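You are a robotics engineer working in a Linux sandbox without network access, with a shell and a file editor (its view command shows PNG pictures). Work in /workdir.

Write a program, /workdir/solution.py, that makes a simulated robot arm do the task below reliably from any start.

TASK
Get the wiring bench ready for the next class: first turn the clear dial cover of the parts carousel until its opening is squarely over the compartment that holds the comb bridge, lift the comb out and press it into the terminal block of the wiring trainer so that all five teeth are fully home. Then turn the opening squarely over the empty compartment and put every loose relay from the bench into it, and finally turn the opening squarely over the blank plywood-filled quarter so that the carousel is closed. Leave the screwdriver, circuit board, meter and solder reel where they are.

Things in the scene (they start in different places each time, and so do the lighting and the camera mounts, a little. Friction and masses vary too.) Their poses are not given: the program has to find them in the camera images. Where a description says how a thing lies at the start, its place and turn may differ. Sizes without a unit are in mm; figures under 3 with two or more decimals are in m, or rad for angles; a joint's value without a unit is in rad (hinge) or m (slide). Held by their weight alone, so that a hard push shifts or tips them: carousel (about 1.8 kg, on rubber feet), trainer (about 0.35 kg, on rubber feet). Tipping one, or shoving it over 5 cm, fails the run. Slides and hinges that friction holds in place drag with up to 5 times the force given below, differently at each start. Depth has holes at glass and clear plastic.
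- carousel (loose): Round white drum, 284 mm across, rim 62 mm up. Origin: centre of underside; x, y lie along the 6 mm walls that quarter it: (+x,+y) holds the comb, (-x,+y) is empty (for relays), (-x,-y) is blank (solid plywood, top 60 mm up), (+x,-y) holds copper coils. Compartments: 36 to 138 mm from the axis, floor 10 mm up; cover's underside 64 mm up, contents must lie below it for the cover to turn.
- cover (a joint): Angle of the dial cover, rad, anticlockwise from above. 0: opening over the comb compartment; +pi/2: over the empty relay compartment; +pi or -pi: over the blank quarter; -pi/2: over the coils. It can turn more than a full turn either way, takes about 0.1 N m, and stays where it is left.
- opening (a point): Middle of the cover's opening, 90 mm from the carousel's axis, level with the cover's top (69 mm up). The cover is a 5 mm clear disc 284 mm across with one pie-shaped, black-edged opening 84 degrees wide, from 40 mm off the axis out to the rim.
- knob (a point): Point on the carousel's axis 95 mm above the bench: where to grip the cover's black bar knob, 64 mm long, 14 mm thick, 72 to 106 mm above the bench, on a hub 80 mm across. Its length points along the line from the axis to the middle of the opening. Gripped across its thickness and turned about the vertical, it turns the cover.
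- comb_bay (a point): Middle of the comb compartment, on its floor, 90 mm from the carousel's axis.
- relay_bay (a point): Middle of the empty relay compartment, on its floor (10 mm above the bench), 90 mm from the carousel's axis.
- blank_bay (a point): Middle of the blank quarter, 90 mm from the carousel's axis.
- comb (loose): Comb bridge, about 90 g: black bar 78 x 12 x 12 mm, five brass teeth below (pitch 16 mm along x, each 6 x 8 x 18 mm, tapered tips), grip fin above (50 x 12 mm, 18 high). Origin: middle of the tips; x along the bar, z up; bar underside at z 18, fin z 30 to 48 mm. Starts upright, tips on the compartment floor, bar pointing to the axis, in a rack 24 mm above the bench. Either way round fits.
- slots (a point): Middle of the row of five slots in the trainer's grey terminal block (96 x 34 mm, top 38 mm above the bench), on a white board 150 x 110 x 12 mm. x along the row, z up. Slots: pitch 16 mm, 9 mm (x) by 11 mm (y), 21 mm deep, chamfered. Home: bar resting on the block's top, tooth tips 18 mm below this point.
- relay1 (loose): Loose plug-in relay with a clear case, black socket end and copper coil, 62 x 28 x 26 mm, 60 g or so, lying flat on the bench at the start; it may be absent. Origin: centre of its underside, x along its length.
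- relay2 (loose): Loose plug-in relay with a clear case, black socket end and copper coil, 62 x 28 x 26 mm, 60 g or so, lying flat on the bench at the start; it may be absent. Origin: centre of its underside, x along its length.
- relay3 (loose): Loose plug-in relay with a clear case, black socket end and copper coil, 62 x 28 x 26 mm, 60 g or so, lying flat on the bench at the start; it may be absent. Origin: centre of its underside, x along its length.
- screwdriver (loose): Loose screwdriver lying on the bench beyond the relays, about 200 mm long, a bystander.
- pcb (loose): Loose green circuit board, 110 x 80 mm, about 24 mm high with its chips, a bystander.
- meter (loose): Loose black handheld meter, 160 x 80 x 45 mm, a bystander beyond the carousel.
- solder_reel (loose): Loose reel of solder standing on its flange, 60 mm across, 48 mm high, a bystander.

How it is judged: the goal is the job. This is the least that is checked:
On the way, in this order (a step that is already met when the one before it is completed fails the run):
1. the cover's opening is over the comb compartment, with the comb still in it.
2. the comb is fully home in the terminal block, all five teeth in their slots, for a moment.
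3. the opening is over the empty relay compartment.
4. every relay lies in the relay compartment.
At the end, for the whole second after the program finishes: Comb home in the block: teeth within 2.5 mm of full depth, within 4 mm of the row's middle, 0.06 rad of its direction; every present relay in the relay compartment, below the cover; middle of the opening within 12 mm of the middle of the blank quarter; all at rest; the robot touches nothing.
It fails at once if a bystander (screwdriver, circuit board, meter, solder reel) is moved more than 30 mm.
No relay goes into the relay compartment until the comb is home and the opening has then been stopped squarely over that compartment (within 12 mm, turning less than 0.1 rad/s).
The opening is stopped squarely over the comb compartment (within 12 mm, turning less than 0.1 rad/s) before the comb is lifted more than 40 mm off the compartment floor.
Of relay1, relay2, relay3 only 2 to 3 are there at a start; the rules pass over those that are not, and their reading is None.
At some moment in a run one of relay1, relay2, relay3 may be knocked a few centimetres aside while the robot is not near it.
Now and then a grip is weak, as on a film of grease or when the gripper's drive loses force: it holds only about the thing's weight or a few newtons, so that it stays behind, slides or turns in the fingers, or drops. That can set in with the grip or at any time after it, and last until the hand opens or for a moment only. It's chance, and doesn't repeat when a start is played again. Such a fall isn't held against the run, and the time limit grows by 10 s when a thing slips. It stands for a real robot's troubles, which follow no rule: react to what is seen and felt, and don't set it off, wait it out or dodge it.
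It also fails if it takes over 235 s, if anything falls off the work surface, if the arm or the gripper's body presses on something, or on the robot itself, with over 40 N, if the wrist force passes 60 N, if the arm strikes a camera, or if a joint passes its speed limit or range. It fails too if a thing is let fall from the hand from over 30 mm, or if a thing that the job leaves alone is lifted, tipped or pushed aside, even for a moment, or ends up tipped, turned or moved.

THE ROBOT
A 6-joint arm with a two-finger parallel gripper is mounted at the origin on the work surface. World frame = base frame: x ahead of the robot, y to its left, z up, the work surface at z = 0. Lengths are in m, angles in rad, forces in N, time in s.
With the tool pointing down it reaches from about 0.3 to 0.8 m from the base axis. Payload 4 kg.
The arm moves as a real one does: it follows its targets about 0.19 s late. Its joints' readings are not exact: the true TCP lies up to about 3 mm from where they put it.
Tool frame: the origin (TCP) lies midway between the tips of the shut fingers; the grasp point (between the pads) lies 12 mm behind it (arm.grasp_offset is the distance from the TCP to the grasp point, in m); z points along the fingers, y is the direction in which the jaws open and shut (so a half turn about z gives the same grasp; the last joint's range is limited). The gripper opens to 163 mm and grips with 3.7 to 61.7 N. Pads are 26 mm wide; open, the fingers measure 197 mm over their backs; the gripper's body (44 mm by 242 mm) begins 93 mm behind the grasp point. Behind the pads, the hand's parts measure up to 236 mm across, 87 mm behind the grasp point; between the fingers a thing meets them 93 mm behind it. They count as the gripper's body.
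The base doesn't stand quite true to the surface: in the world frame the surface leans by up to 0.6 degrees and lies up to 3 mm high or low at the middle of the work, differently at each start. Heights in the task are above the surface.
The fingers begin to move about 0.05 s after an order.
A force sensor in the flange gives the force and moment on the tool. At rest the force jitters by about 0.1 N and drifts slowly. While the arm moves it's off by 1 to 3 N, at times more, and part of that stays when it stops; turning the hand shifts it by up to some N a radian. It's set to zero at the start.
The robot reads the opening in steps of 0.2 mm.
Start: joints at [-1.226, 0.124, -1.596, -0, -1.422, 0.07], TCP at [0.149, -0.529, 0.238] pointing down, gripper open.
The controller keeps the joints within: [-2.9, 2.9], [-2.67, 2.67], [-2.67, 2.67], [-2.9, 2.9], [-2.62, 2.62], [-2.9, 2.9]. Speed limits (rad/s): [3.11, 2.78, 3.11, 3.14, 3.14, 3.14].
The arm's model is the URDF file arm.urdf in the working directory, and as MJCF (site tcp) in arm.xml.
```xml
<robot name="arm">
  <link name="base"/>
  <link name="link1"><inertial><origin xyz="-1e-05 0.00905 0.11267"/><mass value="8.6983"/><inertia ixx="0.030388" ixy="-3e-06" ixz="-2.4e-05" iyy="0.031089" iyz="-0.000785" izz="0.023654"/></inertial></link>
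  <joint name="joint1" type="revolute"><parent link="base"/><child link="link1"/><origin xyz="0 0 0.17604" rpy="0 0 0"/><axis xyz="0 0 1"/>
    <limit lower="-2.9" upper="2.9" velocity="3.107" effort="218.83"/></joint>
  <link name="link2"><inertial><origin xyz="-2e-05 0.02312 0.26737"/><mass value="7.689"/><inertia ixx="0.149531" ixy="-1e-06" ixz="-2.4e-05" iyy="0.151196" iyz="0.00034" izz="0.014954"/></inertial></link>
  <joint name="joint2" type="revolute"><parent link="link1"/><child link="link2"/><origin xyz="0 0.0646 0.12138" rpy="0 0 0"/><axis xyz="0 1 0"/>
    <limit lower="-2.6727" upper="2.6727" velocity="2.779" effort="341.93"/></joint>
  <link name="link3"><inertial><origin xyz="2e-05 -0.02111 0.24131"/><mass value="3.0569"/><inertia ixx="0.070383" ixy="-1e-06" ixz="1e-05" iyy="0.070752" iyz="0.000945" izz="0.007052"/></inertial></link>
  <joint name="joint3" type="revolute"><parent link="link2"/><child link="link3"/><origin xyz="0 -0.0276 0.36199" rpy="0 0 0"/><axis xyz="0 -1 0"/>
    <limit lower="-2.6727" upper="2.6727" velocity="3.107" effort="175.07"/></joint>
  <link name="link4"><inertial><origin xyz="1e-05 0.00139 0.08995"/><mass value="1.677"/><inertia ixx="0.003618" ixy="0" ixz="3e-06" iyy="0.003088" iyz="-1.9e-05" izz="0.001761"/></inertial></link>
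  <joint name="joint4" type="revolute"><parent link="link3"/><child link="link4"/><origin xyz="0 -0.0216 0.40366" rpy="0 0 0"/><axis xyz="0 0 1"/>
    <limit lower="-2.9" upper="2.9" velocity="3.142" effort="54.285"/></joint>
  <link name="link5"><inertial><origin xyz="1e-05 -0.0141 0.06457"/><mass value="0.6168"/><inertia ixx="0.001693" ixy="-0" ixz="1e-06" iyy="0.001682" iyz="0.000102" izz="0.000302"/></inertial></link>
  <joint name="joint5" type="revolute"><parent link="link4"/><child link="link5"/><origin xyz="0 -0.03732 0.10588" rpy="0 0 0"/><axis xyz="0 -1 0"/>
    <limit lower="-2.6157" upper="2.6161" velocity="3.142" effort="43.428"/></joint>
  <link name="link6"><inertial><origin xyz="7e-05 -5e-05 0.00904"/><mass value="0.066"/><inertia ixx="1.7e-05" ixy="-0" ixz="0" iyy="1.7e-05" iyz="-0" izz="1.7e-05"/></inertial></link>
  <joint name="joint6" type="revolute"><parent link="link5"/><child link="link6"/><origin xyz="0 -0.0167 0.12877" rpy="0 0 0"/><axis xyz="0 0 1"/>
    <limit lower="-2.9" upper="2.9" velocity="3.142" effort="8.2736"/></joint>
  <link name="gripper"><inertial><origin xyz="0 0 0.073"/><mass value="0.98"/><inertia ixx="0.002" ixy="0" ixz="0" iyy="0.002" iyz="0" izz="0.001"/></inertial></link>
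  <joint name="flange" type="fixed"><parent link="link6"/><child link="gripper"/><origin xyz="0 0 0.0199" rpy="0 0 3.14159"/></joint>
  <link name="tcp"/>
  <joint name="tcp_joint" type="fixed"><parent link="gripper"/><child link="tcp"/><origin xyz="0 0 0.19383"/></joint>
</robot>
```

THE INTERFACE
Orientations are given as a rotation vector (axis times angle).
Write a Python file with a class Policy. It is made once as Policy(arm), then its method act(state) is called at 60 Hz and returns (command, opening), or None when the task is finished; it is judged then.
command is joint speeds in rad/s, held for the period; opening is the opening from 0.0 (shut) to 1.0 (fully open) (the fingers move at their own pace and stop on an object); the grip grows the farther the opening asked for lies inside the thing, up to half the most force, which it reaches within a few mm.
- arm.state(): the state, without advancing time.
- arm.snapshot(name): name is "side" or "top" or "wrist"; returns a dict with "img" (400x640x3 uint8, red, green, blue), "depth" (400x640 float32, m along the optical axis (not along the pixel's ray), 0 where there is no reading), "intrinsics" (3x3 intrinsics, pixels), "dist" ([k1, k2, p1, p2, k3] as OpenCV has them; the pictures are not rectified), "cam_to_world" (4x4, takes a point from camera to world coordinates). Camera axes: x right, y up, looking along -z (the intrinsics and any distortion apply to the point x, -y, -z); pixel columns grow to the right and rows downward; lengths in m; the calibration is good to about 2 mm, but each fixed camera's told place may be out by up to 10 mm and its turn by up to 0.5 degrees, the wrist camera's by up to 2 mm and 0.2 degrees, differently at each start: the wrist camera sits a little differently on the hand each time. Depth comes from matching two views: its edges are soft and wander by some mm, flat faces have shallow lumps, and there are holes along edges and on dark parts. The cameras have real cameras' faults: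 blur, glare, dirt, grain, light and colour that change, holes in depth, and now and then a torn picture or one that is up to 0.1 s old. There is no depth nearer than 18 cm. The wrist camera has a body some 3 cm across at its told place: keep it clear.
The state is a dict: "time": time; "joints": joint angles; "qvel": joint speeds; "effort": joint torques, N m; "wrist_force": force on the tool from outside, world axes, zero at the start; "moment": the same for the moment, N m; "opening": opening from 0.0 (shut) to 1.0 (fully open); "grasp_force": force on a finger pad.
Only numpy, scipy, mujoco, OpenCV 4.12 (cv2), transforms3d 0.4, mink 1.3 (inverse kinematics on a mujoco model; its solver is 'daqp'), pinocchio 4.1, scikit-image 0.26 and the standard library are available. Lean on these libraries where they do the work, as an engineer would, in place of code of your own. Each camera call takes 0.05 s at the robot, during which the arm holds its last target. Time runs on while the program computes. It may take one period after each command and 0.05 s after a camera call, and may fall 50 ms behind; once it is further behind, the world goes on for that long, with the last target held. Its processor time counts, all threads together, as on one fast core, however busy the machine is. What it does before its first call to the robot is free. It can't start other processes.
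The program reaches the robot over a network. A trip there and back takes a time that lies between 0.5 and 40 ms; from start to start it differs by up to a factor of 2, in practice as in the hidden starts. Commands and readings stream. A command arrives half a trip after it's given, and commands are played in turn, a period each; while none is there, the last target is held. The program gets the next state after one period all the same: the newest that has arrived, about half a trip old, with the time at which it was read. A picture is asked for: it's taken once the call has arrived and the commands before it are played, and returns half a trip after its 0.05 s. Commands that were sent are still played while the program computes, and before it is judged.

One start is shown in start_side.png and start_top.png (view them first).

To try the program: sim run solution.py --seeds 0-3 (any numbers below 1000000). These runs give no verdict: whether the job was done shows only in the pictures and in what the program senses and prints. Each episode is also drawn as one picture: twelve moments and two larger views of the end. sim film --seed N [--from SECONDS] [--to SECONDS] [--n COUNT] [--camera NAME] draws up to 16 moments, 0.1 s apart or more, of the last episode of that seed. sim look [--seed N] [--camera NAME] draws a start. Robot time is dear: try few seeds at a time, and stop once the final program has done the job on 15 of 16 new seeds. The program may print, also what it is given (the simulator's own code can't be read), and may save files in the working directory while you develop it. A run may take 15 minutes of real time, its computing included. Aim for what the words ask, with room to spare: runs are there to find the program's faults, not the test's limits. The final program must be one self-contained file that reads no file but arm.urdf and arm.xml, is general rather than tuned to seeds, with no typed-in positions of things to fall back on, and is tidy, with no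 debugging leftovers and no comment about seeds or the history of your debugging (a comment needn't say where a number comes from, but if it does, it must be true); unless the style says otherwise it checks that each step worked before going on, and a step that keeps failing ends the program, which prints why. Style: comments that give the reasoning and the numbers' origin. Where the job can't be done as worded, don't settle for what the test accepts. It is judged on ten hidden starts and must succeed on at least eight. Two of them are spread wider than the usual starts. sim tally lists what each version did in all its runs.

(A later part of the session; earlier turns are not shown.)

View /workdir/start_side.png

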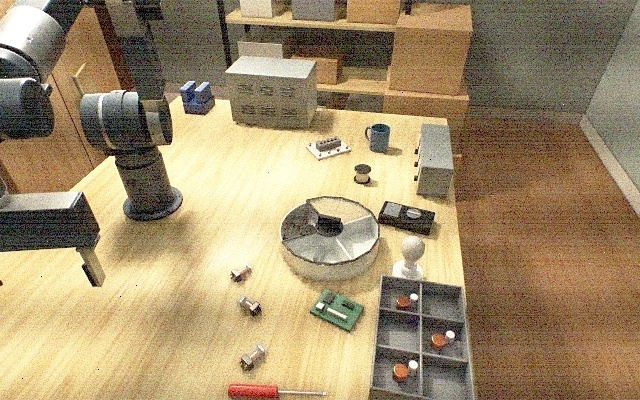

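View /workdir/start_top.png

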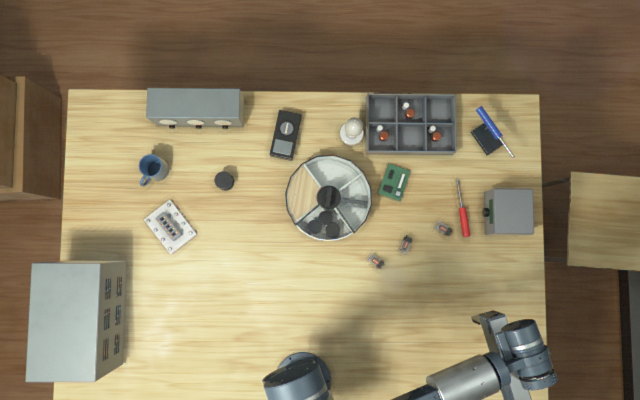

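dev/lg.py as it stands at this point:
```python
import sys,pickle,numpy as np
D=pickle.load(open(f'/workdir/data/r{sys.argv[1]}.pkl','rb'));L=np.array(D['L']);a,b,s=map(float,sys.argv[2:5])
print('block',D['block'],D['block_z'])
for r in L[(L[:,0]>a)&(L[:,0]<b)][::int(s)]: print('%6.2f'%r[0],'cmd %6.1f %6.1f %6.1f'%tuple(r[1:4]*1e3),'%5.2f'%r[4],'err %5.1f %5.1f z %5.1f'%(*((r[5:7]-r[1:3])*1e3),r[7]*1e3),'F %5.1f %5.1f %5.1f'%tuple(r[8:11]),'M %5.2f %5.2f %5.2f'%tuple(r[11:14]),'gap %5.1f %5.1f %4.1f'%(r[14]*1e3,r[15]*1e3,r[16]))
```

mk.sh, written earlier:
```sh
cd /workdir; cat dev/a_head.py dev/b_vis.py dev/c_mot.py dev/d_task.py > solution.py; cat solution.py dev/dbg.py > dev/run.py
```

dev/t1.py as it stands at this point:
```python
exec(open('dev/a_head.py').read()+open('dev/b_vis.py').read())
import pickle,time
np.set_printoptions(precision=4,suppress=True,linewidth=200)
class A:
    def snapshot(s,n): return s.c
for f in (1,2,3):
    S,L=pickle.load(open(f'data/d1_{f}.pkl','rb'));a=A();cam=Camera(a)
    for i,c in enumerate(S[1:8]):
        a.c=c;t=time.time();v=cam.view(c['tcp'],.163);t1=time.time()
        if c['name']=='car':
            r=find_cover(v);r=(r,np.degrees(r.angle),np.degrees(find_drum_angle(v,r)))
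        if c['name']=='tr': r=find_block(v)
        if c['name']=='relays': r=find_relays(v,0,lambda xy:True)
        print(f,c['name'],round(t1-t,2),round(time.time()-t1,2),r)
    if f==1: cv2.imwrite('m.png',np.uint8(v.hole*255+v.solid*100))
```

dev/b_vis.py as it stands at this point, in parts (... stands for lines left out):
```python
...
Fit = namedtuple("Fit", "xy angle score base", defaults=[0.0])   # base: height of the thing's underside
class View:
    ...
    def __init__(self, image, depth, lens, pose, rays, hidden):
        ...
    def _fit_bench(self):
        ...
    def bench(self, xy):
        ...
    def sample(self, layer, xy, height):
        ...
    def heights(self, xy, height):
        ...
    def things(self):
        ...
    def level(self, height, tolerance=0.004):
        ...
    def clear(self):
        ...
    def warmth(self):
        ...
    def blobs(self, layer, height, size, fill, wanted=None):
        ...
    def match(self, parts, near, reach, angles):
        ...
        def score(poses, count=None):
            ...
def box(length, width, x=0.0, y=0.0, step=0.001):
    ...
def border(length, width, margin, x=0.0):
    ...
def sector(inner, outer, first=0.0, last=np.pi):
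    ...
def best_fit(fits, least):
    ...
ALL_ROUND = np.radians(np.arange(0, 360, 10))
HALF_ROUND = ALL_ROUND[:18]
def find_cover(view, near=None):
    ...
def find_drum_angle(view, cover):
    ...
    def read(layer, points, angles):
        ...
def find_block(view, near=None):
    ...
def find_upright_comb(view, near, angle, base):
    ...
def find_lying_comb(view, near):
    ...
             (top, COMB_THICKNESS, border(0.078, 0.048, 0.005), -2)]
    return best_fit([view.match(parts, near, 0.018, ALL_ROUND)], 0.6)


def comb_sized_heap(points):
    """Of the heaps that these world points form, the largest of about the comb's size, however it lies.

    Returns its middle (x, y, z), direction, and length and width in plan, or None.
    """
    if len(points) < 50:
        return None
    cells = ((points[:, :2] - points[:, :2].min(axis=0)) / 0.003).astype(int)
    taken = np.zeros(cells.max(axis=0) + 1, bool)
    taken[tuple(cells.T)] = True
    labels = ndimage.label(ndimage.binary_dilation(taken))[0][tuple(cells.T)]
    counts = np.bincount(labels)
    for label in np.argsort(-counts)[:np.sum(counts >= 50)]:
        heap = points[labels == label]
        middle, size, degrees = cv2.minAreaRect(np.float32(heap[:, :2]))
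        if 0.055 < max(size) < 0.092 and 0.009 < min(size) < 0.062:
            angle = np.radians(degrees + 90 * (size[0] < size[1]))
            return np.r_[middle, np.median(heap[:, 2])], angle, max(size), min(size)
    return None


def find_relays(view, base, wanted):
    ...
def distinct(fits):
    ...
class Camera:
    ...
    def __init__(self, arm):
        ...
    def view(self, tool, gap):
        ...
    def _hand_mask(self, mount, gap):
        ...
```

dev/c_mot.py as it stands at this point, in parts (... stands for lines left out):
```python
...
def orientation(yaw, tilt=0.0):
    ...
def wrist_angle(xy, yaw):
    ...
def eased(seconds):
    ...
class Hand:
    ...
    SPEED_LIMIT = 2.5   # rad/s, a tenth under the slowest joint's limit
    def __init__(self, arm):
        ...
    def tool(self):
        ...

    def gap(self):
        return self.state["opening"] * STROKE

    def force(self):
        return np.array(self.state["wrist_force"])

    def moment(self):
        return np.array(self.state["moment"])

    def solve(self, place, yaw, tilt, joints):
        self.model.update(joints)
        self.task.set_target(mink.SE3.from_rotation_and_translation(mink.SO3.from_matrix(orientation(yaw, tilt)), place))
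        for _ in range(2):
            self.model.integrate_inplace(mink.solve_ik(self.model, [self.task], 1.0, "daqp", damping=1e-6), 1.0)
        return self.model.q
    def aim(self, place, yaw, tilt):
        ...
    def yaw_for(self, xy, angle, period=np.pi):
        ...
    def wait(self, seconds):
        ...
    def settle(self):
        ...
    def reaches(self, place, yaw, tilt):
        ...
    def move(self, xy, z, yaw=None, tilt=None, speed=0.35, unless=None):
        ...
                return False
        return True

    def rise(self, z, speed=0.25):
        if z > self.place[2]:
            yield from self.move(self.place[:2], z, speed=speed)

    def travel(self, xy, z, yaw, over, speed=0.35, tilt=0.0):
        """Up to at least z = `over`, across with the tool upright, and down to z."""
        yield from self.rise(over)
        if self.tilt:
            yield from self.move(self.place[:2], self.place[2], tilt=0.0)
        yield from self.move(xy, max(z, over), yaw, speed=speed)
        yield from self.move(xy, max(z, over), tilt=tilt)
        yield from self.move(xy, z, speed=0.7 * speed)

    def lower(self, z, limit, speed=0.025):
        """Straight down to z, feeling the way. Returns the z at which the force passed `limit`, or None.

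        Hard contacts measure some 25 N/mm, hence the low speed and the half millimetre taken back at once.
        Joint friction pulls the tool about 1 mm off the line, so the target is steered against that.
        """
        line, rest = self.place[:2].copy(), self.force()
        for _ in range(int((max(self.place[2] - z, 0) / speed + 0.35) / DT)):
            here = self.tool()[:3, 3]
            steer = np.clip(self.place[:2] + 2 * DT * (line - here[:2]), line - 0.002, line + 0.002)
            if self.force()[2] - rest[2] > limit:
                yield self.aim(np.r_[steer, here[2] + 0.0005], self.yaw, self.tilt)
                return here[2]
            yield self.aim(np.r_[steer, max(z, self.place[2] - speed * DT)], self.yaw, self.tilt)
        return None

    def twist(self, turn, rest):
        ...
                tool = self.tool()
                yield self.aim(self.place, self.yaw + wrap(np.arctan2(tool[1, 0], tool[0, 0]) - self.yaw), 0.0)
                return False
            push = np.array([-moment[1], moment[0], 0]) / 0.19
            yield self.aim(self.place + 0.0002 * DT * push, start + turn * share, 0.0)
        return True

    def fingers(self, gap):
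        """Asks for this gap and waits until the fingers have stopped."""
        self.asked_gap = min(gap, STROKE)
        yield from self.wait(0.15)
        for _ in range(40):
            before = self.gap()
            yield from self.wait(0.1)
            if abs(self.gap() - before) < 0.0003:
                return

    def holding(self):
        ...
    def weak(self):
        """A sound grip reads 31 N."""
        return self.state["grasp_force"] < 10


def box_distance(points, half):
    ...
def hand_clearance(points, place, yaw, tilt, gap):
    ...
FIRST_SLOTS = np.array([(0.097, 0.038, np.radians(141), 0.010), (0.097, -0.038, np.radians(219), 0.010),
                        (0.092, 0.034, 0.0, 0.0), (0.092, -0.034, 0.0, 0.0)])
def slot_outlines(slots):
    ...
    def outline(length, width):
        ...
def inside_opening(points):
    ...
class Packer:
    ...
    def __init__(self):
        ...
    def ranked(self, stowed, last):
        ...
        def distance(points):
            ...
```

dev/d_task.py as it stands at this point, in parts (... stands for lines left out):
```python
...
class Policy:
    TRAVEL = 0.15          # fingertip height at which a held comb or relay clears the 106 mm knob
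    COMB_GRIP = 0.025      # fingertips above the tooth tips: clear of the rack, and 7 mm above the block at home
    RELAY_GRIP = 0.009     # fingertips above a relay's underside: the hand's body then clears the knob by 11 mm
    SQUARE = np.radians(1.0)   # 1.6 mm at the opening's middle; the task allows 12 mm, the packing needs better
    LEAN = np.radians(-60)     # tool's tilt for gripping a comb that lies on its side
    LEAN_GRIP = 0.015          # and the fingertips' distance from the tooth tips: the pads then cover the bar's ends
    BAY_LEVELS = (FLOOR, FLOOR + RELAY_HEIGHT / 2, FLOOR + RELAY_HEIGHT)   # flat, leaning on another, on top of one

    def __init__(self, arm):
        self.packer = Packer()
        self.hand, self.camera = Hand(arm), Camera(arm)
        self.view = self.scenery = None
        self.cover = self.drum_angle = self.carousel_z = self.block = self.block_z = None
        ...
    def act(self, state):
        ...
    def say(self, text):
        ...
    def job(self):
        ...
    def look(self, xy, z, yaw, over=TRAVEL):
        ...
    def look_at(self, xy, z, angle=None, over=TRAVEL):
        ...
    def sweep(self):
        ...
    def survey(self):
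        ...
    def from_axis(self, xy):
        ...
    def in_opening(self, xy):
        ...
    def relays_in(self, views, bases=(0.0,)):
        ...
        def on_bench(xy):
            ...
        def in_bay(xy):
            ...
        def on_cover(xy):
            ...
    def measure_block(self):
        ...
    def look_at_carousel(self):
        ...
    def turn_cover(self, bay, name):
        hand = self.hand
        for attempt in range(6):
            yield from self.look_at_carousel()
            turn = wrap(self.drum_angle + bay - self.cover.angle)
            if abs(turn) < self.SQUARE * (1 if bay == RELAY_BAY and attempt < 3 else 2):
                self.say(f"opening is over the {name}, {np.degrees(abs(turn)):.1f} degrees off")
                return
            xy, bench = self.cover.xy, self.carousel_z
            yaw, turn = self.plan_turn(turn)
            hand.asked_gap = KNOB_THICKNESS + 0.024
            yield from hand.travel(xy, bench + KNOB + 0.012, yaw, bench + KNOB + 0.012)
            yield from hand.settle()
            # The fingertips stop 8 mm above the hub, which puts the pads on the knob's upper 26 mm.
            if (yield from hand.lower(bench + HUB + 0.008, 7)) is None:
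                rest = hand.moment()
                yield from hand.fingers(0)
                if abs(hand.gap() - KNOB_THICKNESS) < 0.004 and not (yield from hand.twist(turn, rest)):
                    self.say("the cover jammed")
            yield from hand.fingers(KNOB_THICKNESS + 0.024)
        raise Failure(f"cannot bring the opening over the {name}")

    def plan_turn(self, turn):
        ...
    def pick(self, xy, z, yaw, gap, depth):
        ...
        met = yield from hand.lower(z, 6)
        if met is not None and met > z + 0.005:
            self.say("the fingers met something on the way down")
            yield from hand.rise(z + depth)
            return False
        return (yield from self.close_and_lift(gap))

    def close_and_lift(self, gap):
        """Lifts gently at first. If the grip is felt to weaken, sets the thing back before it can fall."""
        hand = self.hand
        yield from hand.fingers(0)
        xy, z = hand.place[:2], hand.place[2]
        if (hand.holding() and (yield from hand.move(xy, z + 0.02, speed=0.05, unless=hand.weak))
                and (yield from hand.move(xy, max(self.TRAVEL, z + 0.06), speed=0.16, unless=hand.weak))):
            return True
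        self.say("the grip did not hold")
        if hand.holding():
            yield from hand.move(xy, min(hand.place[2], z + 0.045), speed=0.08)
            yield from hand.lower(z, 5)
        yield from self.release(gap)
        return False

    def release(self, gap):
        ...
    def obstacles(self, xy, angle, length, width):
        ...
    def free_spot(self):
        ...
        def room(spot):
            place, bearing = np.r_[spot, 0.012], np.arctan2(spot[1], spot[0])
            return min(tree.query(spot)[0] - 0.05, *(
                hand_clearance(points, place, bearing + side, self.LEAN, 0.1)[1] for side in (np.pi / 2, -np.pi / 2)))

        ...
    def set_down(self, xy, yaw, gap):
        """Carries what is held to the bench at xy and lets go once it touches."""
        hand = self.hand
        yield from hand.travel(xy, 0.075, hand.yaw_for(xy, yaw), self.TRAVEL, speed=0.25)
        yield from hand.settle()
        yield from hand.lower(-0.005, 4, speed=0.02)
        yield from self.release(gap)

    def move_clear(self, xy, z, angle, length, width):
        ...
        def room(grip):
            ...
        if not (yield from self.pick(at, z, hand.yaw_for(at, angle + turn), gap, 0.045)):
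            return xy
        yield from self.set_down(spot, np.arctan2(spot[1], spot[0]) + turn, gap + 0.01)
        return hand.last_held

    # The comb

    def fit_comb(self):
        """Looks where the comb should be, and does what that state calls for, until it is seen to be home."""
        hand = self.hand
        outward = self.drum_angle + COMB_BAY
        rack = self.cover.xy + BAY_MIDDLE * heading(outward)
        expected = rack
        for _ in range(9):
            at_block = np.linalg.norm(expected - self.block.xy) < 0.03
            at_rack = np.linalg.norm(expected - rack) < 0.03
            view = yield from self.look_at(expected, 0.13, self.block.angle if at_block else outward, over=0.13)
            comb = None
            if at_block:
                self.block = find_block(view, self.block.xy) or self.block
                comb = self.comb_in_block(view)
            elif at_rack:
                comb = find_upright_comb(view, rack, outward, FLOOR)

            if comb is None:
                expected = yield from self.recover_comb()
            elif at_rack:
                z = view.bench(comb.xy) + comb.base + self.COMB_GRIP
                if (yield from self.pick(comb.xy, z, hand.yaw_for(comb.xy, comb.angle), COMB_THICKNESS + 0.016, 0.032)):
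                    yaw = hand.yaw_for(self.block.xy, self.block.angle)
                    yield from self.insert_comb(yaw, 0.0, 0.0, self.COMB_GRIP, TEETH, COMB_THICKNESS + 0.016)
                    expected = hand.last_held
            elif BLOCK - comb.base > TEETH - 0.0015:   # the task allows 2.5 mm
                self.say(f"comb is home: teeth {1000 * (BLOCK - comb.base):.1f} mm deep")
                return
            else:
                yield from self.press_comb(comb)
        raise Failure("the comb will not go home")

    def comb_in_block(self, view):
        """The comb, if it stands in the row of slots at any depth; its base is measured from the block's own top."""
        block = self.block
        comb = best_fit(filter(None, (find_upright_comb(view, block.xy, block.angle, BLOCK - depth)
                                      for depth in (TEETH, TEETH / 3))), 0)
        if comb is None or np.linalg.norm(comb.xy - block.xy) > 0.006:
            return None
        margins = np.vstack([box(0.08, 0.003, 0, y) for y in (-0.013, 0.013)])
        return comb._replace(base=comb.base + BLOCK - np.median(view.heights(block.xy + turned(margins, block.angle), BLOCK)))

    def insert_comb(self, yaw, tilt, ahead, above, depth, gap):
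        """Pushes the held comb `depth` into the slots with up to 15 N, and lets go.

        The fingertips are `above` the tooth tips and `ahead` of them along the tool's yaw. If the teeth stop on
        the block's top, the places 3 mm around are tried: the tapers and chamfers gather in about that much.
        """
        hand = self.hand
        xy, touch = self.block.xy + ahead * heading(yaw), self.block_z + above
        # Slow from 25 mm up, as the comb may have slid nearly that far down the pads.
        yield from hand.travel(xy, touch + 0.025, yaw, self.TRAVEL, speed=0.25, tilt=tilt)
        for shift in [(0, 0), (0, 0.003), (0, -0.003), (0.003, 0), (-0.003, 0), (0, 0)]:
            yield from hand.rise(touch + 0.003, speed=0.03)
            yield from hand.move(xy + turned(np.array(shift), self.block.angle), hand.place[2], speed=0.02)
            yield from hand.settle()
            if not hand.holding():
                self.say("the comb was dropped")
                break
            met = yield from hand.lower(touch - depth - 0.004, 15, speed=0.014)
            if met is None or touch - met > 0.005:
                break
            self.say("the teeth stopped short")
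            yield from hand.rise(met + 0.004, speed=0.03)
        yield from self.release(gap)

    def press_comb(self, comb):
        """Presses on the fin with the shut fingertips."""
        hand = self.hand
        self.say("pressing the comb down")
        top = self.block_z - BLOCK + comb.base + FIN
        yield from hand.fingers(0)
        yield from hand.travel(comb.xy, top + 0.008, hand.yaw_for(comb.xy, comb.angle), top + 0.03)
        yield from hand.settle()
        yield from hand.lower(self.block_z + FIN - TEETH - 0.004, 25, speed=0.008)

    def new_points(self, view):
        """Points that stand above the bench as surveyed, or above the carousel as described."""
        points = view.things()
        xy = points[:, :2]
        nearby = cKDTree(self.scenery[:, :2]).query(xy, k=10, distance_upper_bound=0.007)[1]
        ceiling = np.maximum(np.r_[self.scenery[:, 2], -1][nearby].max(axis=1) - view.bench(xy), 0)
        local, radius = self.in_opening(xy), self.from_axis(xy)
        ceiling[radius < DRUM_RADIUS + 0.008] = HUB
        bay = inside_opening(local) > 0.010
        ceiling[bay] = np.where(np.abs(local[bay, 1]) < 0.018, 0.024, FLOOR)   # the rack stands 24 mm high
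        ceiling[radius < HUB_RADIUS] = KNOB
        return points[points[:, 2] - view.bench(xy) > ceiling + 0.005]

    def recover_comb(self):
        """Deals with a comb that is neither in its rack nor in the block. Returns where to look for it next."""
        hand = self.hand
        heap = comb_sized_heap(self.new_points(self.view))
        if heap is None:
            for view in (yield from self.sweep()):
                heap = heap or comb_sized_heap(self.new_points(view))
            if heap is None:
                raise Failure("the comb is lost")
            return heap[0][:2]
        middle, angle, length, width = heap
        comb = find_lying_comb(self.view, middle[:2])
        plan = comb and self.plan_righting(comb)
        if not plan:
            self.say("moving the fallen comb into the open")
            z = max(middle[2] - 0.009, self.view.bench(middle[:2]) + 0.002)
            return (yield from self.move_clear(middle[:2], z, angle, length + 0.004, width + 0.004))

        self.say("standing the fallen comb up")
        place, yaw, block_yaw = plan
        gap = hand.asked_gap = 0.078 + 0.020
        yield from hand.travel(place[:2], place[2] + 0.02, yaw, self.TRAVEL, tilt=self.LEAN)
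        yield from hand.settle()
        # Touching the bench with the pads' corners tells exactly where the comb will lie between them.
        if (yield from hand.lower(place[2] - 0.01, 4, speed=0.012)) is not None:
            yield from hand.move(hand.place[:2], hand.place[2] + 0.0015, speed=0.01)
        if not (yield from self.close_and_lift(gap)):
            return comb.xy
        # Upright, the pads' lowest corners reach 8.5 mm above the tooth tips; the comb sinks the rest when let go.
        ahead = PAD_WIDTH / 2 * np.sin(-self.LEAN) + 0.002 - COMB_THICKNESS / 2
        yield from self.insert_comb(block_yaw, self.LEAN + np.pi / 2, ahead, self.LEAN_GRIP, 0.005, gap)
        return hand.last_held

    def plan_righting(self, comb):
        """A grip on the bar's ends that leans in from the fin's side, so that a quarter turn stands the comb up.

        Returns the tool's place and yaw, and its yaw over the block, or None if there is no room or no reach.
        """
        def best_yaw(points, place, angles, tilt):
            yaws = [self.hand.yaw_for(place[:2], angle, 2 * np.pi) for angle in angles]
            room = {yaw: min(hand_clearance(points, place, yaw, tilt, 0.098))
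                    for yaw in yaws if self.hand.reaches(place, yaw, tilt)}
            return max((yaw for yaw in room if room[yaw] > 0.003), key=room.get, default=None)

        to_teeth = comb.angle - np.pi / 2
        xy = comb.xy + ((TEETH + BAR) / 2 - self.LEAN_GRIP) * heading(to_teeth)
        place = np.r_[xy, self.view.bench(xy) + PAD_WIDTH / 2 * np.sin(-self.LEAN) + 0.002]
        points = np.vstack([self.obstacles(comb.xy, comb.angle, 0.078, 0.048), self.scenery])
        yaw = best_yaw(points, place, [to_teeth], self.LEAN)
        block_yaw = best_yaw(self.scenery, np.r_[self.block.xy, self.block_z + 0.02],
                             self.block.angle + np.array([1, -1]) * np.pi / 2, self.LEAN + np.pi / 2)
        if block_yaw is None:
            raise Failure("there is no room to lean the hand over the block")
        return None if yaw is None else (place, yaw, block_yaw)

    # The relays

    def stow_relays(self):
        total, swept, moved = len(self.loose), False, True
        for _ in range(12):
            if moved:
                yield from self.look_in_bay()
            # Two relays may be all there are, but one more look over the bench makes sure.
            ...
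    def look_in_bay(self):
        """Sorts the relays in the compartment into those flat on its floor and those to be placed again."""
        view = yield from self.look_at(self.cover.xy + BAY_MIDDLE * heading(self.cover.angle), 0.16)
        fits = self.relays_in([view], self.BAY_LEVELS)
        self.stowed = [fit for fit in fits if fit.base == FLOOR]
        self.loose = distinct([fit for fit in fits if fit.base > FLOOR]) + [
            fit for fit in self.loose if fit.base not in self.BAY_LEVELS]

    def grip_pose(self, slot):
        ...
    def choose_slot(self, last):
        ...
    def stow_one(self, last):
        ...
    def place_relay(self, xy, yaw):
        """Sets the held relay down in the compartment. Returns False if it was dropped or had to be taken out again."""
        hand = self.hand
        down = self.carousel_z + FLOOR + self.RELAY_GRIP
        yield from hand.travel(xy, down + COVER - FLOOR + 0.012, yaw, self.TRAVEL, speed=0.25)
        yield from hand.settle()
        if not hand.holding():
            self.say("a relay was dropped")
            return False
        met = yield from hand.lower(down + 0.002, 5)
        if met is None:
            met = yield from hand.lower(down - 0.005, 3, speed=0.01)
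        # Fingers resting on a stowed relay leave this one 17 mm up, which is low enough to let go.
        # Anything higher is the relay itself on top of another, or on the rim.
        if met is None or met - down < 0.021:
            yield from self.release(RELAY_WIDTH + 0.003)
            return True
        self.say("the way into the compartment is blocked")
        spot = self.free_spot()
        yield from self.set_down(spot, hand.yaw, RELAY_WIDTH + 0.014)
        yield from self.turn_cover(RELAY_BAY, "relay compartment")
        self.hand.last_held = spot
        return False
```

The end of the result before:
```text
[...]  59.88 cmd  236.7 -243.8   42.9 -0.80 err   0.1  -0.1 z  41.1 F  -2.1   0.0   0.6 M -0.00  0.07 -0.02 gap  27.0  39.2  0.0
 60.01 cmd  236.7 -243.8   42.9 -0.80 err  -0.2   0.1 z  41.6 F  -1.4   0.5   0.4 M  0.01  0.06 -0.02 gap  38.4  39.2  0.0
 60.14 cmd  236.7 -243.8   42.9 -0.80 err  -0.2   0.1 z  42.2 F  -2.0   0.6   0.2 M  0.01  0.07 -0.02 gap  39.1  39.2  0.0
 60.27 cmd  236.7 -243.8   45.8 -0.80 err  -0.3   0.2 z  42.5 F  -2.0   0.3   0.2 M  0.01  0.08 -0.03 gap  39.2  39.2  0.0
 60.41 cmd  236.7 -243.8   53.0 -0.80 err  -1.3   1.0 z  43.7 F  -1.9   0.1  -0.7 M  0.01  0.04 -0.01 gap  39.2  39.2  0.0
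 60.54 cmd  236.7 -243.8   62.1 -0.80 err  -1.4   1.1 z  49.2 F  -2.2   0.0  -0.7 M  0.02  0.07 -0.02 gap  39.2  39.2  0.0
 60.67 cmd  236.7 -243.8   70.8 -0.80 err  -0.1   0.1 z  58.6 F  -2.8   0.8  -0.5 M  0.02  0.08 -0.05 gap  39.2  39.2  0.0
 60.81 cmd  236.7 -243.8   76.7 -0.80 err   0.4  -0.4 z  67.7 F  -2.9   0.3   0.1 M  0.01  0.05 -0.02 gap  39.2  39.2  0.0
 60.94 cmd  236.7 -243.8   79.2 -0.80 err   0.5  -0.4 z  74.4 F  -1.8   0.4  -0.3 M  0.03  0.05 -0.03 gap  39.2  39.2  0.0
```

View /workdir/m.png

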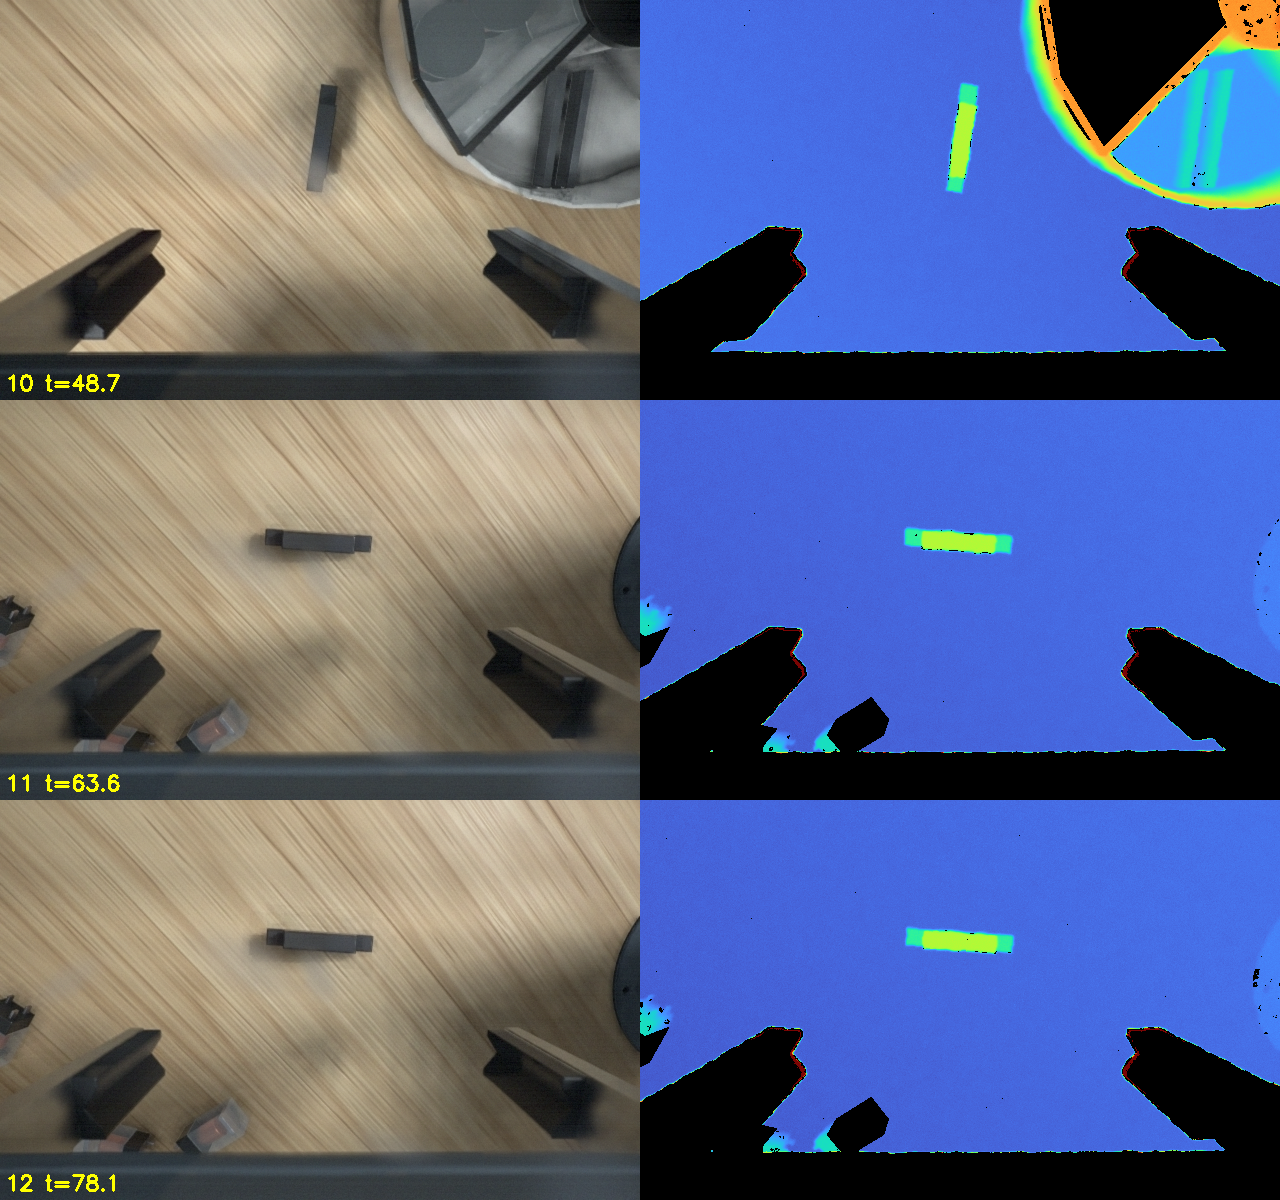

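```bash
cd /workdir; python - <<'E'
import pickle,numpy as np
np.set_printoptions(precision=1,suppress=True,linewidth=200)
for n,a,b in((5,44,47),(5,85,92),(6,50,56)):
    L=np.array(pickle.load(open(f'data/r{n}.pkl','rb'))['L']);m=np.flatnonzero((L[:,0]>a)&(L[:,0]<b));k=m[L[m,10].argmax()]
    print(L[k,0]);print(L[k-7:k+10,3]*1e3,L[k-7:k+10,7]*1e3,L[k-7:k+10,10],sep='\n')
E
python dev/lg.py 4 109.5 114.5 8
```

```text
45.3167
[27.1 26.7 26.2 25.8 30.9 30.9 30.9 30.9 30.9 30.9 30.9 30.9 30.9 30.9 30.9 30.9 30.9]
[32.  31.6 31.2 30.8 30.4 30.3 30.2 30.2 30.1 29.7 29.4 29.6 29.4 29.4 29.4 29.4 29.4]
[-0.6 -0.6 -0.5 -0.5 21.1 37.6 50.4 59.5 58.8  0.5 -2.7  1.9 -0.8 -0.8  0.9 -0.4 -0.4]
88.75
[38.3 38.  37.7 41.9 41.9 41.9 41.9 41.9 41.9 41.9 41.9 41.9 41.9 41.9 41.9 41.9 41.9]
[42.3 42.  41.6 41.4 41.3 41.2 41.1 41.1 40.8 40.5 40.6 40.5 40.4 40.5 40.5 40.4 40.5]
[-0.4 -0.6 -0.8 11.3 24.5 35.2 43.3 45.5  1.3 -3.   2.7  0.1 -0.6  1.2  0.4 -0.1  0.8]
54.725
[32.7 32.3 32.  31.7 36.5 36.5 36.5 36.5 36.5 36.5 36.5 36.5 36.5 36.5 36.5 36.5 36.5]
[37.1 36.8 36.5 36.1 36.  35.9 35.8 35.7 35.7 35.4 35.1 35.3 35.1 35.1 35.2 35.1 35.1]
[-0.3 -0.4 -0.3  0.3 18.8 33.  43.  49.7 49.3  1.1 -3.   1.7 -1.2 -1.5  0.5 -0.5 -1. ]
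block (array([0.41366672, 0.44116786]), np.float64(0.8203826552731133), np.float64(0.806306004524231), 0.0) 0.03889440687363946
109.51 cmd  685.2   78.9   63.2  1.67 err   0.7   0.1 z  68.8 F  -3.3   1.5  -0.5 M -0.01 -0.03  0.04 gap  27.8   0.0 19.7
109.64 cmd  685.2   78.9   59.9  1.67 err   0.7   0.0 z  65.5 F  -3.2   1.4   0.1 M -0.01 -0.04  0.03 gap  27.8   0.0 19.7
109.78 cmd  685.2   78.9   56.6  1.67 err   0.7   0.0 z  62.2 F  -3.4   2.4   0.2 M -0.02 -0.03  0.04 gap  27.8   0.0 19.7
109.91 cmd  685.2   78.9   53.2  1.67 err   0.7   0.0 z  58.8 F  -3.3   2.1   0.3 M -0.02 -0.05  0.04 gap  27.8   0.0 19.7
110.04 cmd  685.2   78.9   49.9  1.67 err   0.7   0.0 z  55.5 F  -3.3   1.8  -0.9 M -0.01 -0.02  0.02 gap  27.8   0.0 19.7
110.17 cmd  685.2   78.9   46.6  1.67 err   0.7   0.0 z  52.2 F  -3.5   2.3  -0.2 M -0.02 -0.04  0.04 gap  27.8   0.0 19.7
110.31 cmd  685.2   78.9   43.2  1.67 err   0.7   0.2 z  48.8 F  -3.3   1.8  -0.3 M -0.00 -0.03  0.03 gap  27.8   0.0 19.7
110.44 cmd  685.2   78.9   39.9  1.67 err   0.7   0.3 z  45.5 F  -3.4   1.6  -0.6 M -0.00 -0.03  0.02 gap  27.8   0.0 19.7
110.58 cmd  685.2   78.8   36.6  1.67 err   0.7   0.4 z  42.2 F  -2.9   1.5   0.1 M -0.01 -0.03  0.02 gap  27.8   0.0 19.7
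110.71 cmd  685.2   78.7   33.2  1.67 err   0.7   0.4 z  38.8 F  -3.1   1.6   0.0 M -0.01 -0.03  0.03 gap  27.8   0.0 19.7
110.84 cmd  685.2   78.7   29.9  1.67 err   0.7   0.5 z  35.5 F  -2.9   2.5  -0.9 M -0.01 -0.02  0.03 gap  27.8   0.0 19.7
110.97 cmd  685.2   78.6   26.6  1.67 err   0.7   0.6 z  32.2 F  -3.6   2.3  -0.7 M -0.01 -0.03  0.03 gap  27.8   0.0 19.7
111.11 cmd  685.2   78.6   23.2  1.67 err   0.7   0.6 z  28.8 F  -2.6   1.9  -0.1 M -0.01 -0.01  0.04 gap  27.8   0.0 19.7
111.24 cmd  685.2   78.5   19.9  1.67 err   0.7   0.7 z  25.5 F  -2.8   2.2   0.3 M -0.01 -0.03  0.03 gap  27.8   0.0 19.7
111.38 cmd  685.2   78.5   19.2  1.67 err   0.7   0.7 z  22.2 F  -3.1   1.8   0.2 M -0.01 -0.04  0.03 gap  27.8   0.0 19.7
111.51 cmd  685.3   78.4   19.2  1.67 err   0.4   0.7 z  20.3 F  -3.4   1.4  -0.1 M -0.00 -0.04  0.01 gap  27.8   0.0 19.7
111.64 cmd  685.3   78.3   18.9  1.67 err   0.6   0.9 z  20.1 F  -3.3   1.6  -0.1 M -0.01 -0.02  0.02 gap  27.8   0.0 19.7
111.78 cmd  685.1   78.1   17.6  1.67 err   0.9   1.1 z  20.1 F  -3.0   1.8  -0.3 M -0.01 -0.03  0.02 gap  27.8   0.0 19.7
111.91 cmd  684.9   77.9   16.2  1.67 err   1.2   1.4 z  19.3 F  -3.0   2.1  -0.1 M -0.01 -0.03  0.03 gap  27.8   0.0 19.7
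112.04 cmd  684.7   77.7   14.9  1.67 err   1.3   1.2 z  17.9 F  -3.1   2.0   2.2 M  0.07 -0.08  0.02 gap  27.8   0.0 19.7
112.17 cmd  684.5   77.6   13.6  1.67 err   1.3   0.6 z  16.6 F  -3.4   2.6   2.1 M  0.05 -0.11  0.04 gap  27.8   0.0 19.7
112.31 cmd  684.4   77.7   12.2  1.67 err   1.1   0.2 z  15.1 F  -3.1   2.5   1.6 M  0.03 -0.15  0.03 gap  27.8   0.0 19.7
112.44 cmd  684.4   77.9   12.2  1.67 err   0.9  -0.1 z  13.8 F  -2.8   2.4   2.1 M  0.01 -0.17  0.04 gap  27.8   0.0 19.7
112.58 cmd  684.4   78.0   12.2  1.67 err   0.7  -0.3 z  13.1 F  -2.3   2.0   1.9 M  0.01 -0.16  0.03 gap  27.8   0.0 19.7
112.71 cmd  684.5   78.1   12.2  1.67 err   0.7  -0.4 z  13.1 F  -2.6   2.1   2.1 M  0.01 -0.11  0.03 gap  27.8  31.0 19.7
112.84 cmd  684.5   78.1   12.2  1.67 err   0.6  -0.4 z  12.9 F  -2.3   2.1   0.4 M  0.03 -0.11  0.03 gap  30.7  31.0  0.3
112.97 cmd  684.5   78.1   12.2  1.67 err   0.6  -0.4 z  12.8 F  -2.9   2.2   0.5 M  0.02 -0.12  0.03 gap  31.0  31.0  0.3
113.11 cmd  684.5   78.1   13.9  1.67 err   0.7  -0.4 z  12.8 F  -2.7   2.0   0.6 M  0.02 -0.12  0.03 gap  31.0  31.0  0.2
113.24 cmd  684.5   78.1   20.3  1.67 err   0.7  -0.4 z  12.8 F  -2.7   2.4   0.3 M  0.01 -0.12  0.03 gap  31.0  31.0  0.2
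113.38 cmd  684.5   78.1   29.2  1.67 err  -0.9  -0.6 z  14.8 F  -1.8   4.1  -2.5 M  0.20 -0.32  0.02 gap  31.0  31.0  0.9
113.51 cmd  684.5   78.1   38.2  1.67 err  -1.5  -0.7 z  22.8 F  -1.1   5.6  -5.9 M  0.70 -0.49 -0.04 gap  31.0  31.0  2.2
113.64 cmd  684.5   78.1   45.0  1.67 err  -0.1  -0.5 z  34.4 F  -3.0   3.2  -1.4 M  0.21 -0.16  0.01 gap  31.0  31.0  0.6
113.78 cmd  684.5   78.1   47.4  1.67 err   1.1  -0.3 z  43.3 F  -3.3   2.1  -0.7 M  0.12 -0.13  0.00 gap  31.0  31.0  0.4
113.91 cmd  684.5   78.1   58.9  1.67 err   0.9  -0.3 z  47.3 F  -2.2   3.3  -1.4 M  0.18 -0.21  0.02 gap  31.0  31.0  0.6
114.04 cmd  684.5   78.1   82.7  1.67 err  -0.4  -0.5 z  53.8 F  -2.3   4.3  -4.9 M  0.54 -0.45 -0.02 gap  31.0  31.0  1.5
114.17 cmd  684.5   78.1  111.1  1.67 err  -0.4  -0.6 z  73.2 F  -3.3   2.1  -0.8 M -0.03 -0.00  0.02 gap  31.0  31.0  0.0
114.31 cmd  684.5   78.1  135.9  1.67 err   1.0  -0.3 z 101.6 F  -2.6   1.4  -0.7 M -0.03 -0.02  0.03 gap  31.0  31.0  0.0
114.44 cmd  684.5   78.1  149.4  1.67 err   1.8  -0.2 z 128.3 F  -2.4   1.7  -0.3 M -0.02 -0.02  0.03 gap  31.0  31.0  0.0
```

```bash
cd /workdir; python - <<'E'
def rep(s,a,b,n=1):
    assert s.count(a)>=1,a
    return s.replace(a,b)
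s=open('dev/b_vis.py').read()
s=rep(s,'''    Returns its middle (x, y, z), direction, and length and width in plan, or None.
''','''    The Heap has its middle, direction, length and width in plan, and the z of its bulk and of its top.
''')
s=rep(s,"return np.r_[middle, np.median(heap[:, 2])], angle, max(size), min(size)","return Heap(np.array(middle), angle, max(size), min(size), *np.percentile(heap[:, 2], [50, 90]))")
s=rep(s,"underside\n","underside\nHeap = namedtuple(\"Heap\", \"xy angle length width bulk top\")\n")
open('dev/b_vis.py','w').write(s)

s=open('dev/c_mot.py').read()
s=rep(s,"def lower(self, z, limit, speed=0.025)","def lower(self, z, limit, speed=0.018)")
s=rep(s,"Hard contacts measure some 25 N/mm, hence the low speed and the half millimetre taken back at once.","The arm cannot stop at once: a hard contact was measured to peak at up to 2.3 N for each mm/s of speed.\n        So 18 mm/s is the most that is safe, and expected contacts are made slower still.")
a=s.index("    def twist");b=s.index("    def fingers")
s=s[:a]+'''    def twist(self, turn):
        """Turns about the vertical. Returns False on a jam: twice the 0.5 N m that the cover can take at most."""
        start, rest = self.yaw, self.state["moment"][2]
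        for share in eased(abs(turn) / 0.9 + 0.4):
            if abs(self.state["moment"][2] - rest) > 1.0:
                tool = self.tool()
                yield self.aim(self.place, self.yaw + wrap(np.arctan2(tool[1, 0], tool[0, 0]) - self.yaw), 0.0)
                return False
            yield self.aim(self.place, start + turn * share, 0.0)
        yield from self.wait(0.7)
        return True

'''+s[b:]
s=rep(s,'''    def moment(self):
        return np.array(self.state["moment"])

''','')
s=rep(s,'''"""A sound grip reads 31 N."""
        return self.state["grasp_force"] < 10''','''"""A sound grip reads a steady 30.8 N; slipping ones were measured at 2 to 23 N."""
        return self.state["grasp_force"] < 26''')
s=rep(s,'''    def travel(self, xy, z, yaw, over, speed=0.35, tilt=0.0):
        """Up to at least z = `over`, across with the tool upright, and down to z."""
        yield from self.rise(over)
        if self.tilt:
            yield from self.move(self.place[:2], self.place[2], tilt=0.0)
        yield from self.move(xy, max(z, over), yaw, speed=speed)
        yield from self.move(xy, max(z, over), tilt=tilt)
        yield from self.move(xy, z, speed=0.7 * speed)
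''','''    def travel(self, xy, z, yaw, over, speed=0.35, tilt=0.0):
        """Up to at least z = `over`, across with the tool upright, and down to z at this tilt."""
        yield from self.rise(over)
        if self.tilt:
            yield from self.move(self.place[:2], self.place[2], tilt=0.0)
        yield from self.move(xy, max(z, over), yaw, speed=speed)
        if tilt:
            yield from self.move(xy, max(z, over), tilt=tilt)
        if z < over:
            yield from self.move(xy, z, speed=0.7 * speed)
''')
open('dev/c_mot.py','w').write(s)

s=open('dev/d_task.py').read()
s=rep(s,"                rest = hand.moment()\n","")
s=rep(s,"hand.twist(turn, rest)","hand.twist(turn)")
s=rep(s,"yield from hand.travel(xy, bench + KNOB + 0.012, yaw, bench + KNOB + 0.012)","yield from hand.travel(xy, bench + KNOB + 0.008, yaw, bench + KNOB + 0.008)")
s=rep(s,"hand.travel(xy, 0.075,","hand.travel(xy, 0.06,")
s=rep(s,"hand.lower(-0.005, 4, speed=0.02)","hand.lower(-0.005, 4, speed=0.014)")
s=rep(s,"            yield from hand.lower(z, 5)\n","            yield from hand.lower(z, 4, speed=0.014)\n")
s=rep(s,"min(hand.place[2], z + 0.045), speed=0.08)","min(hand.place[2], z + 0.03), speed=0.08)")
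a=s.index("    def fit_comb");b=s.index("    def press_comb")
s=s[:a]+'''    def fit_comb(self):
        """Looks where the comb should be, and does what that state calls for, until it is seen to be home."""
        angle = self.drum_angle + COMB_BAY
        expected = rack = self.cover.xy + BAY_MIDDLE * heading(angle)
        for _ in range(9):
            view = yield from self.look_at(expected, 0.14, angle, over=0.14)
            if np.linalg.norm(expected - self.block.xy) < 0.08:
                self.block = find_block(view, self.block.xy) or self.block
                depth = self.comb_depth(view)
                if depth > TEETH - 0.0015:   # the task allows 2.5 mm
                    self.say(f"comb is home: teeth {1000 * depth:.1f} mm deep")
                    return
                if depth > 0.005:
                    yield from self.press_comb(depth)
                    continue
            comb = np.linalg.norm(expected - rack) < 0.03 and find_upright_comb(view, rack, angle, FLOOR)
            expected = yield from (self.insert_comb(comb) if comb else self.recover_comb())
            angle = self.hand.yaw
        raise Failure("the comb will not go home")

    def comb_depth(self, view):
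        """How deep the teeth are in the slots, against the block's top in the same picture; 0 if they are not in."""
        xy, angle = self.block.xy, self.block.angle
        comb = best_fit(filter(None, (find_upright_comb(view, xy, angle, BLOCK - depth)
                                      for depth in (TEETH, TEETH / 2))), 0)
        if comb is None or np.linalg.norm(comb.xy - xy) > 0.004 or abs(wrap(comb.angle - angle, np.pi)) > 0.08:
            return 0.0
        margins = np.vstack([box(0.08, 0.003, 0, y) for y in (-0.013, 0.013)])
        return np.median(view.heights(xy + turned(margins, angle), BLOCK)) - comb.base

    def insert_comb(self, comb):
        """Takes the standing comb to the block, pushes it in with up to 12 N, and lets go. Returns where it should be.

        If the teeth stop on the block's top, the places 3 mm around are tried.
        """
        hand, gap = self.hand, COMB_THICKNESS + 0.016
        z = self.view.bench(comb.xy) + comb.base + self.COMB_GRIP
        if not (yield from self.pick(comb.xy, z, hand.yaw_for(comb.xy, comb.angle), gap, 0.030)):
            return comb.xy
        xy, touch = self.block.xy, self.block_z + self.COMB_GRIP
        # By feel from 25 mm up, as the comb may have slid nearly that far down the pads.
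        yield from hand.travel(xy, touch + 0.025, hand.yaw_for(xy, self.block.angle), self.TRAVEL, speed=0.25)
        for shift in [(0, 0), (0, 0.003), (0, -0.003), (0.003, 0), (-0.003, 0), (0, 0)]:
            yield from hand.rise(hand.tool()[2, 3] + 0.004 if hand.place[2] < touch + 0.024 else 0, speed=0.03)
            yield from hand.move(xy + turned(np.array(shift), self.block.angle), hand.place[2], speed=0.02)
            yield from hand.settle()
            if not hand.holding():
                self.say("the comb was dropped")
                break
            met = yield from hand.lower(touch - TEETH - 0.004, 12, speed=0.013)
            if met is None or touch - met > 0.005:
                break
            self.say("the teeth stopped short")
        yield from self.release(gap)
        return hand.last_held

'''+s[b:]
s=rep(s,'''        for shift in [(0, 0), (0, 0.003), (0, -0.003), (0.003, 0), (-0.003, 0), (0, 0)]:
            yield from hand.rise(hand.tool()[2, 3] + 0.004 if hand.place[2] < touch + 0.024 else 0, speed=0.03)
            yield from hand.move(xy + turned(np.array(shift), self.block.angle), hand.place[2], speed=0.02)
''','''        for retry, shift in enumerate([(0, 0), (0, 0.003), (0, -0.003), (0.003, 0), (-0.003, 0), (0, 0)]):
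            if retry:
                yield from hand.rise(hand.place[2] + 0.004, speed=0.03)
                yield from hand.move(xy + turned(np.array(shift), self.block.angle), hand.place[2], speed=0.02)
''')
a=s.index("    def press_comb");b=s.index("    def new_points")
s=s[:a]+'''    def press_comb(self, depth):
        """Presses on the fin with the shut fingertips."""
        hand, xy = self.hand, self.block.xy
        self.say("pressing the comb down")
        top = self.block_z + FIN - depth
        yield from hand.fingers(0)
        yield from hand.travel(xy, top + 0.008, hand.yaw_for(xy, self.block.angle), top + 0.03)
        yield from hand.settle()
        yield from hand.lower(self.block_z + FIN - TEETH - 0.004, 22, speed=0.007)

'''+s[b:]
a=s.index("    def recover_comb");b=s.index("    # The relays")
s=s[:a]+'''    def recover_comb(self):
        """Deals with a comb that is neither in its rack nor in the slots. Returns where to look for it next."""
        view = self.view
        heap = comb_sized_heap(self.new_points(view))
        if heap is None:
            for view in (yield from self.sweep()):
                heap = heap or comb_sized_heap(self.new_points(view))
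            if heap is None:
                raise Failure("the comb is lost")
            return heap.xy
        bench = view.bench(heap.xy)
        if np.linalg.norm(heap.xy - view.pose[:2, 3]) > 0.06:
            return heap.xy   # seen too much from the side
        points = self.obstacles(heap.xy, heap.angle, heap.length, heap.width)

        comb = heap.width < 0.022 and find_upright_comb(view, heap.xy, heap.angle, heap.top - bench - FIN)
        if comb and min(hand_clearance(points, np.r_[comb.xy, bench + comb.base + self.COMB_GRIP],
                                       comb.angle, 0, COMB_THICKNESS + 0.016)) > 0.002:
            self.say("the comb has landed upright")
            return (yield from self.insert_comb(comb))
        comb = heap.top - bench < COMB_THICKNESS + 0.004 and find_lying_comb(view, heap.xy)
        grip = comb and self.leaning_grip(comb, np.vstack([points, self.scenery]))
        if grip:
            self.say("standing the fallen comb up")
            yield from self.stand_comb_up(*grip)
            return self.hand.last_held if self.hand.tilt > 0 else comb.xy
        self.say("moving the fallen comb into the open")
        z = max(heap.bulk - 0.009, bench + 0.003)
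        return (yield from self.move_clear(heap.xy, z, heap.angle, heap.length + 0.004, heap.width + 0.004))

    def leaning_grip(self, comb, points):
        """The tool's place and yaw for gripping the bar's ends from the fin's side, if there is room and reach."""
        to_teeth = comb.angle - np.pi / 2
        xy = comb.xy + ((TEETH + BAR) / 2 - self.LEAN_GRIP) * heading(to_teeth)
        place = np.r_[xy, self.view.bench(xy) + PAD_WIDTH / 2 * np.sin(-self.LEAN) + 0.002]
        yaw = self.hand.yaw_for(xy, to_teeth, 2 * np.pi)
        if all(min(hand_clearance(points, place, yaw, tilt, self.LEAN_GAP)) > 0.004 and self.hand.reaches(place, yaw, tilt)
               for tilt in (self.LEAN, self.LEAN + np.pi / 2)):
            return place, yaw
        return None

    def stand_comb_up(self, place, yaw):
        """Grips the lying comb with the hand leaning, turns it a quarter turn, and sets it on its flat tooth tips."""
        hand, xy = self.hand, place[:2]
        hand.asked_gap = self.LEAN_GAP
        yield from hand.travel(xy, place[2] + 0.02, yaw, self.TRAVEL, tilt=self.LEAN)
        yield from hand.settle()
        # The pads must reach well down the 12 mm bar, so their corners find the bench by touch.
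        if (yield from hand.lower(place[2] - 0.01, 4, speed=0.010)) is not None:
            yield from hand.move(xy, hand.place[2] + 0.0015, speed=0.01)
        if (yield from self.close_and_lift(self.LEAN_GAP, over=0.0)):
            yield from hand.move(xy, hand.place[2], tilt=self.LEAN + np.pi / 2)
            yield from hand.move(xy, place[2] + 0.015, speed=0.1)
            yield from hand.settle()
            yield from hand.lower(place[2] - 0.004, 3, speed=0.008)
            yield from self.release(self.LEAN_GAP)

'''+s[b:]
s=rep(s,"def close_and_lift(self, gap):","def close_and_lift(self, gap, over=TRAVEL):")
s=rep(s,"max(self.TRAVEL, z + 0.06)","max(over, z + 0.05)")
s=rep(s,"    BAY_LEVELS","    LEAN_GAP = 0.098           # 10 mm to spare at each end of the bar\n    BAY_LEVELS")
s=rep(s,"hand_clearance(points, place, bearing + side, self.LEAN, 0.1)","hand_clearance(points, place, bearing + side, self.LEAN, self.LEAN_GAP)")
s=rep(s,'''        met = yield from hand.lower(down + 0.002, 5)
        if met is None:
            met = yield from hand.lower(down - 0.005, 3, speed=0.01)''','''        met = yield from hand.lower(down + 0.004, 5)
        if met is None:
            met = yield from hand.lower(down - 0.004, 3, speed=0.01)''')
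s=rep(s,"down + COVER - FLOOR + 0.012","down + COVER - FLOOR + 0.008")
open('dev/d_task.py','w').write(s)
E
cat > dev/inj.py <<'E'

_Q=Policy
class Policy(_Q):
    MODE='XXX'
    done=False
    def insert_comb(s,comb):
        h=s.hand
        if s.done:
            return (yield from super().insert_comb(comb))
        z = s.view.bench(comb.xy) + comb.base + s.COMB_GRIP
        if not (yield from s.pick(comb.xy, z, h.yaw_for(comb.xy, comb.angle), 0.028, 0.030)): return comb.xy
        s.done=True; out=s.drum_angle+COMB_BAY; roll=0.5
        if s.MODE=='cbench':
            xy=s.cover.xy+0.21*heading(2.9); z=0.03; y=h.yaw_for(xy,0.7)
        if s.MODE=='ccover':
            xy=s.cover.xy+0.095*heading(out+1.7); z=0.10; y=h.yaw_for(xy,out+0.3)
        if s.MODE=='cbay':
            xy=s.cover.xy+0.095*heading(out+0.1); z=0.058; y=h.yaw_for(xy,out+0.4)
        if s.MODE=='cblock':
            xy=s.block.xy+0.012*heading(s.block.angle+1.57); z=0.068; y=h.yaw_for(xy,s.block.angle+0.1)
        yield from h.travel(xy,z+0.015,y,0.15); yield from h.settle(); yield from h.lower(z-0.01,4,0.012)
        # open, then flick the fin over with one finger
        yield from h.fingers(0.06 if s.MODE=='cbay' else 0.1); yield from h.rise(h.place[2]+0.016)
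        yield from h.move(xy+(0.036 if s.MODE=='cbay' else 0.062)*heading(y+np.pi/2),h.place[2],speed=0.05)
        yield from h.wait(0.7); yield from h.rise(0.15); s.say('INJECTED')
        return xy
    def job(s):
        s.turn_cover0=s.turn_cover
        s.turn_cover=lambda b,n: s.turn_cover0(b,n) if b==COMB_BAY else s.stop()
        yield from super().job()
    def stop(s):
        raise Failure('test over')
        yield
E
sh dev/mk.sh; for m in cbench cblock cbay ccover; do (cat dev/run.py; sed "s/XXX/$m/" dev/inj.py) > dev/run_$m.py; done; sim run dev/run_cbench.py --seeds 6
```

```text
seed 6: ran (82.83 s, 2.34 s of it while the program computed)
  peaks (forces smoothed over 0.04 s; joint_speed as a share of its limit): {'wrist_N': 24.43, 'joint_speed': 0.54}
  printed:
      8.1 s  found the carousel, the block and 3 relays
     28.6 s  opening is over the comb compartment, 0.4 degrees off
     44.2 s  INJECTED
     45.5 s  standing the fallen comb up
     65.2 s  the comb has landed upright
     81.1 s  comb is home: teeth 18.0 mm deep
     81.1 s  stopped: test over
    log 7 bias [0.0006 0.0008 0.    ]
seed 6 drawn, picture: /workdir/pics/film_12_6.png
1 run
```

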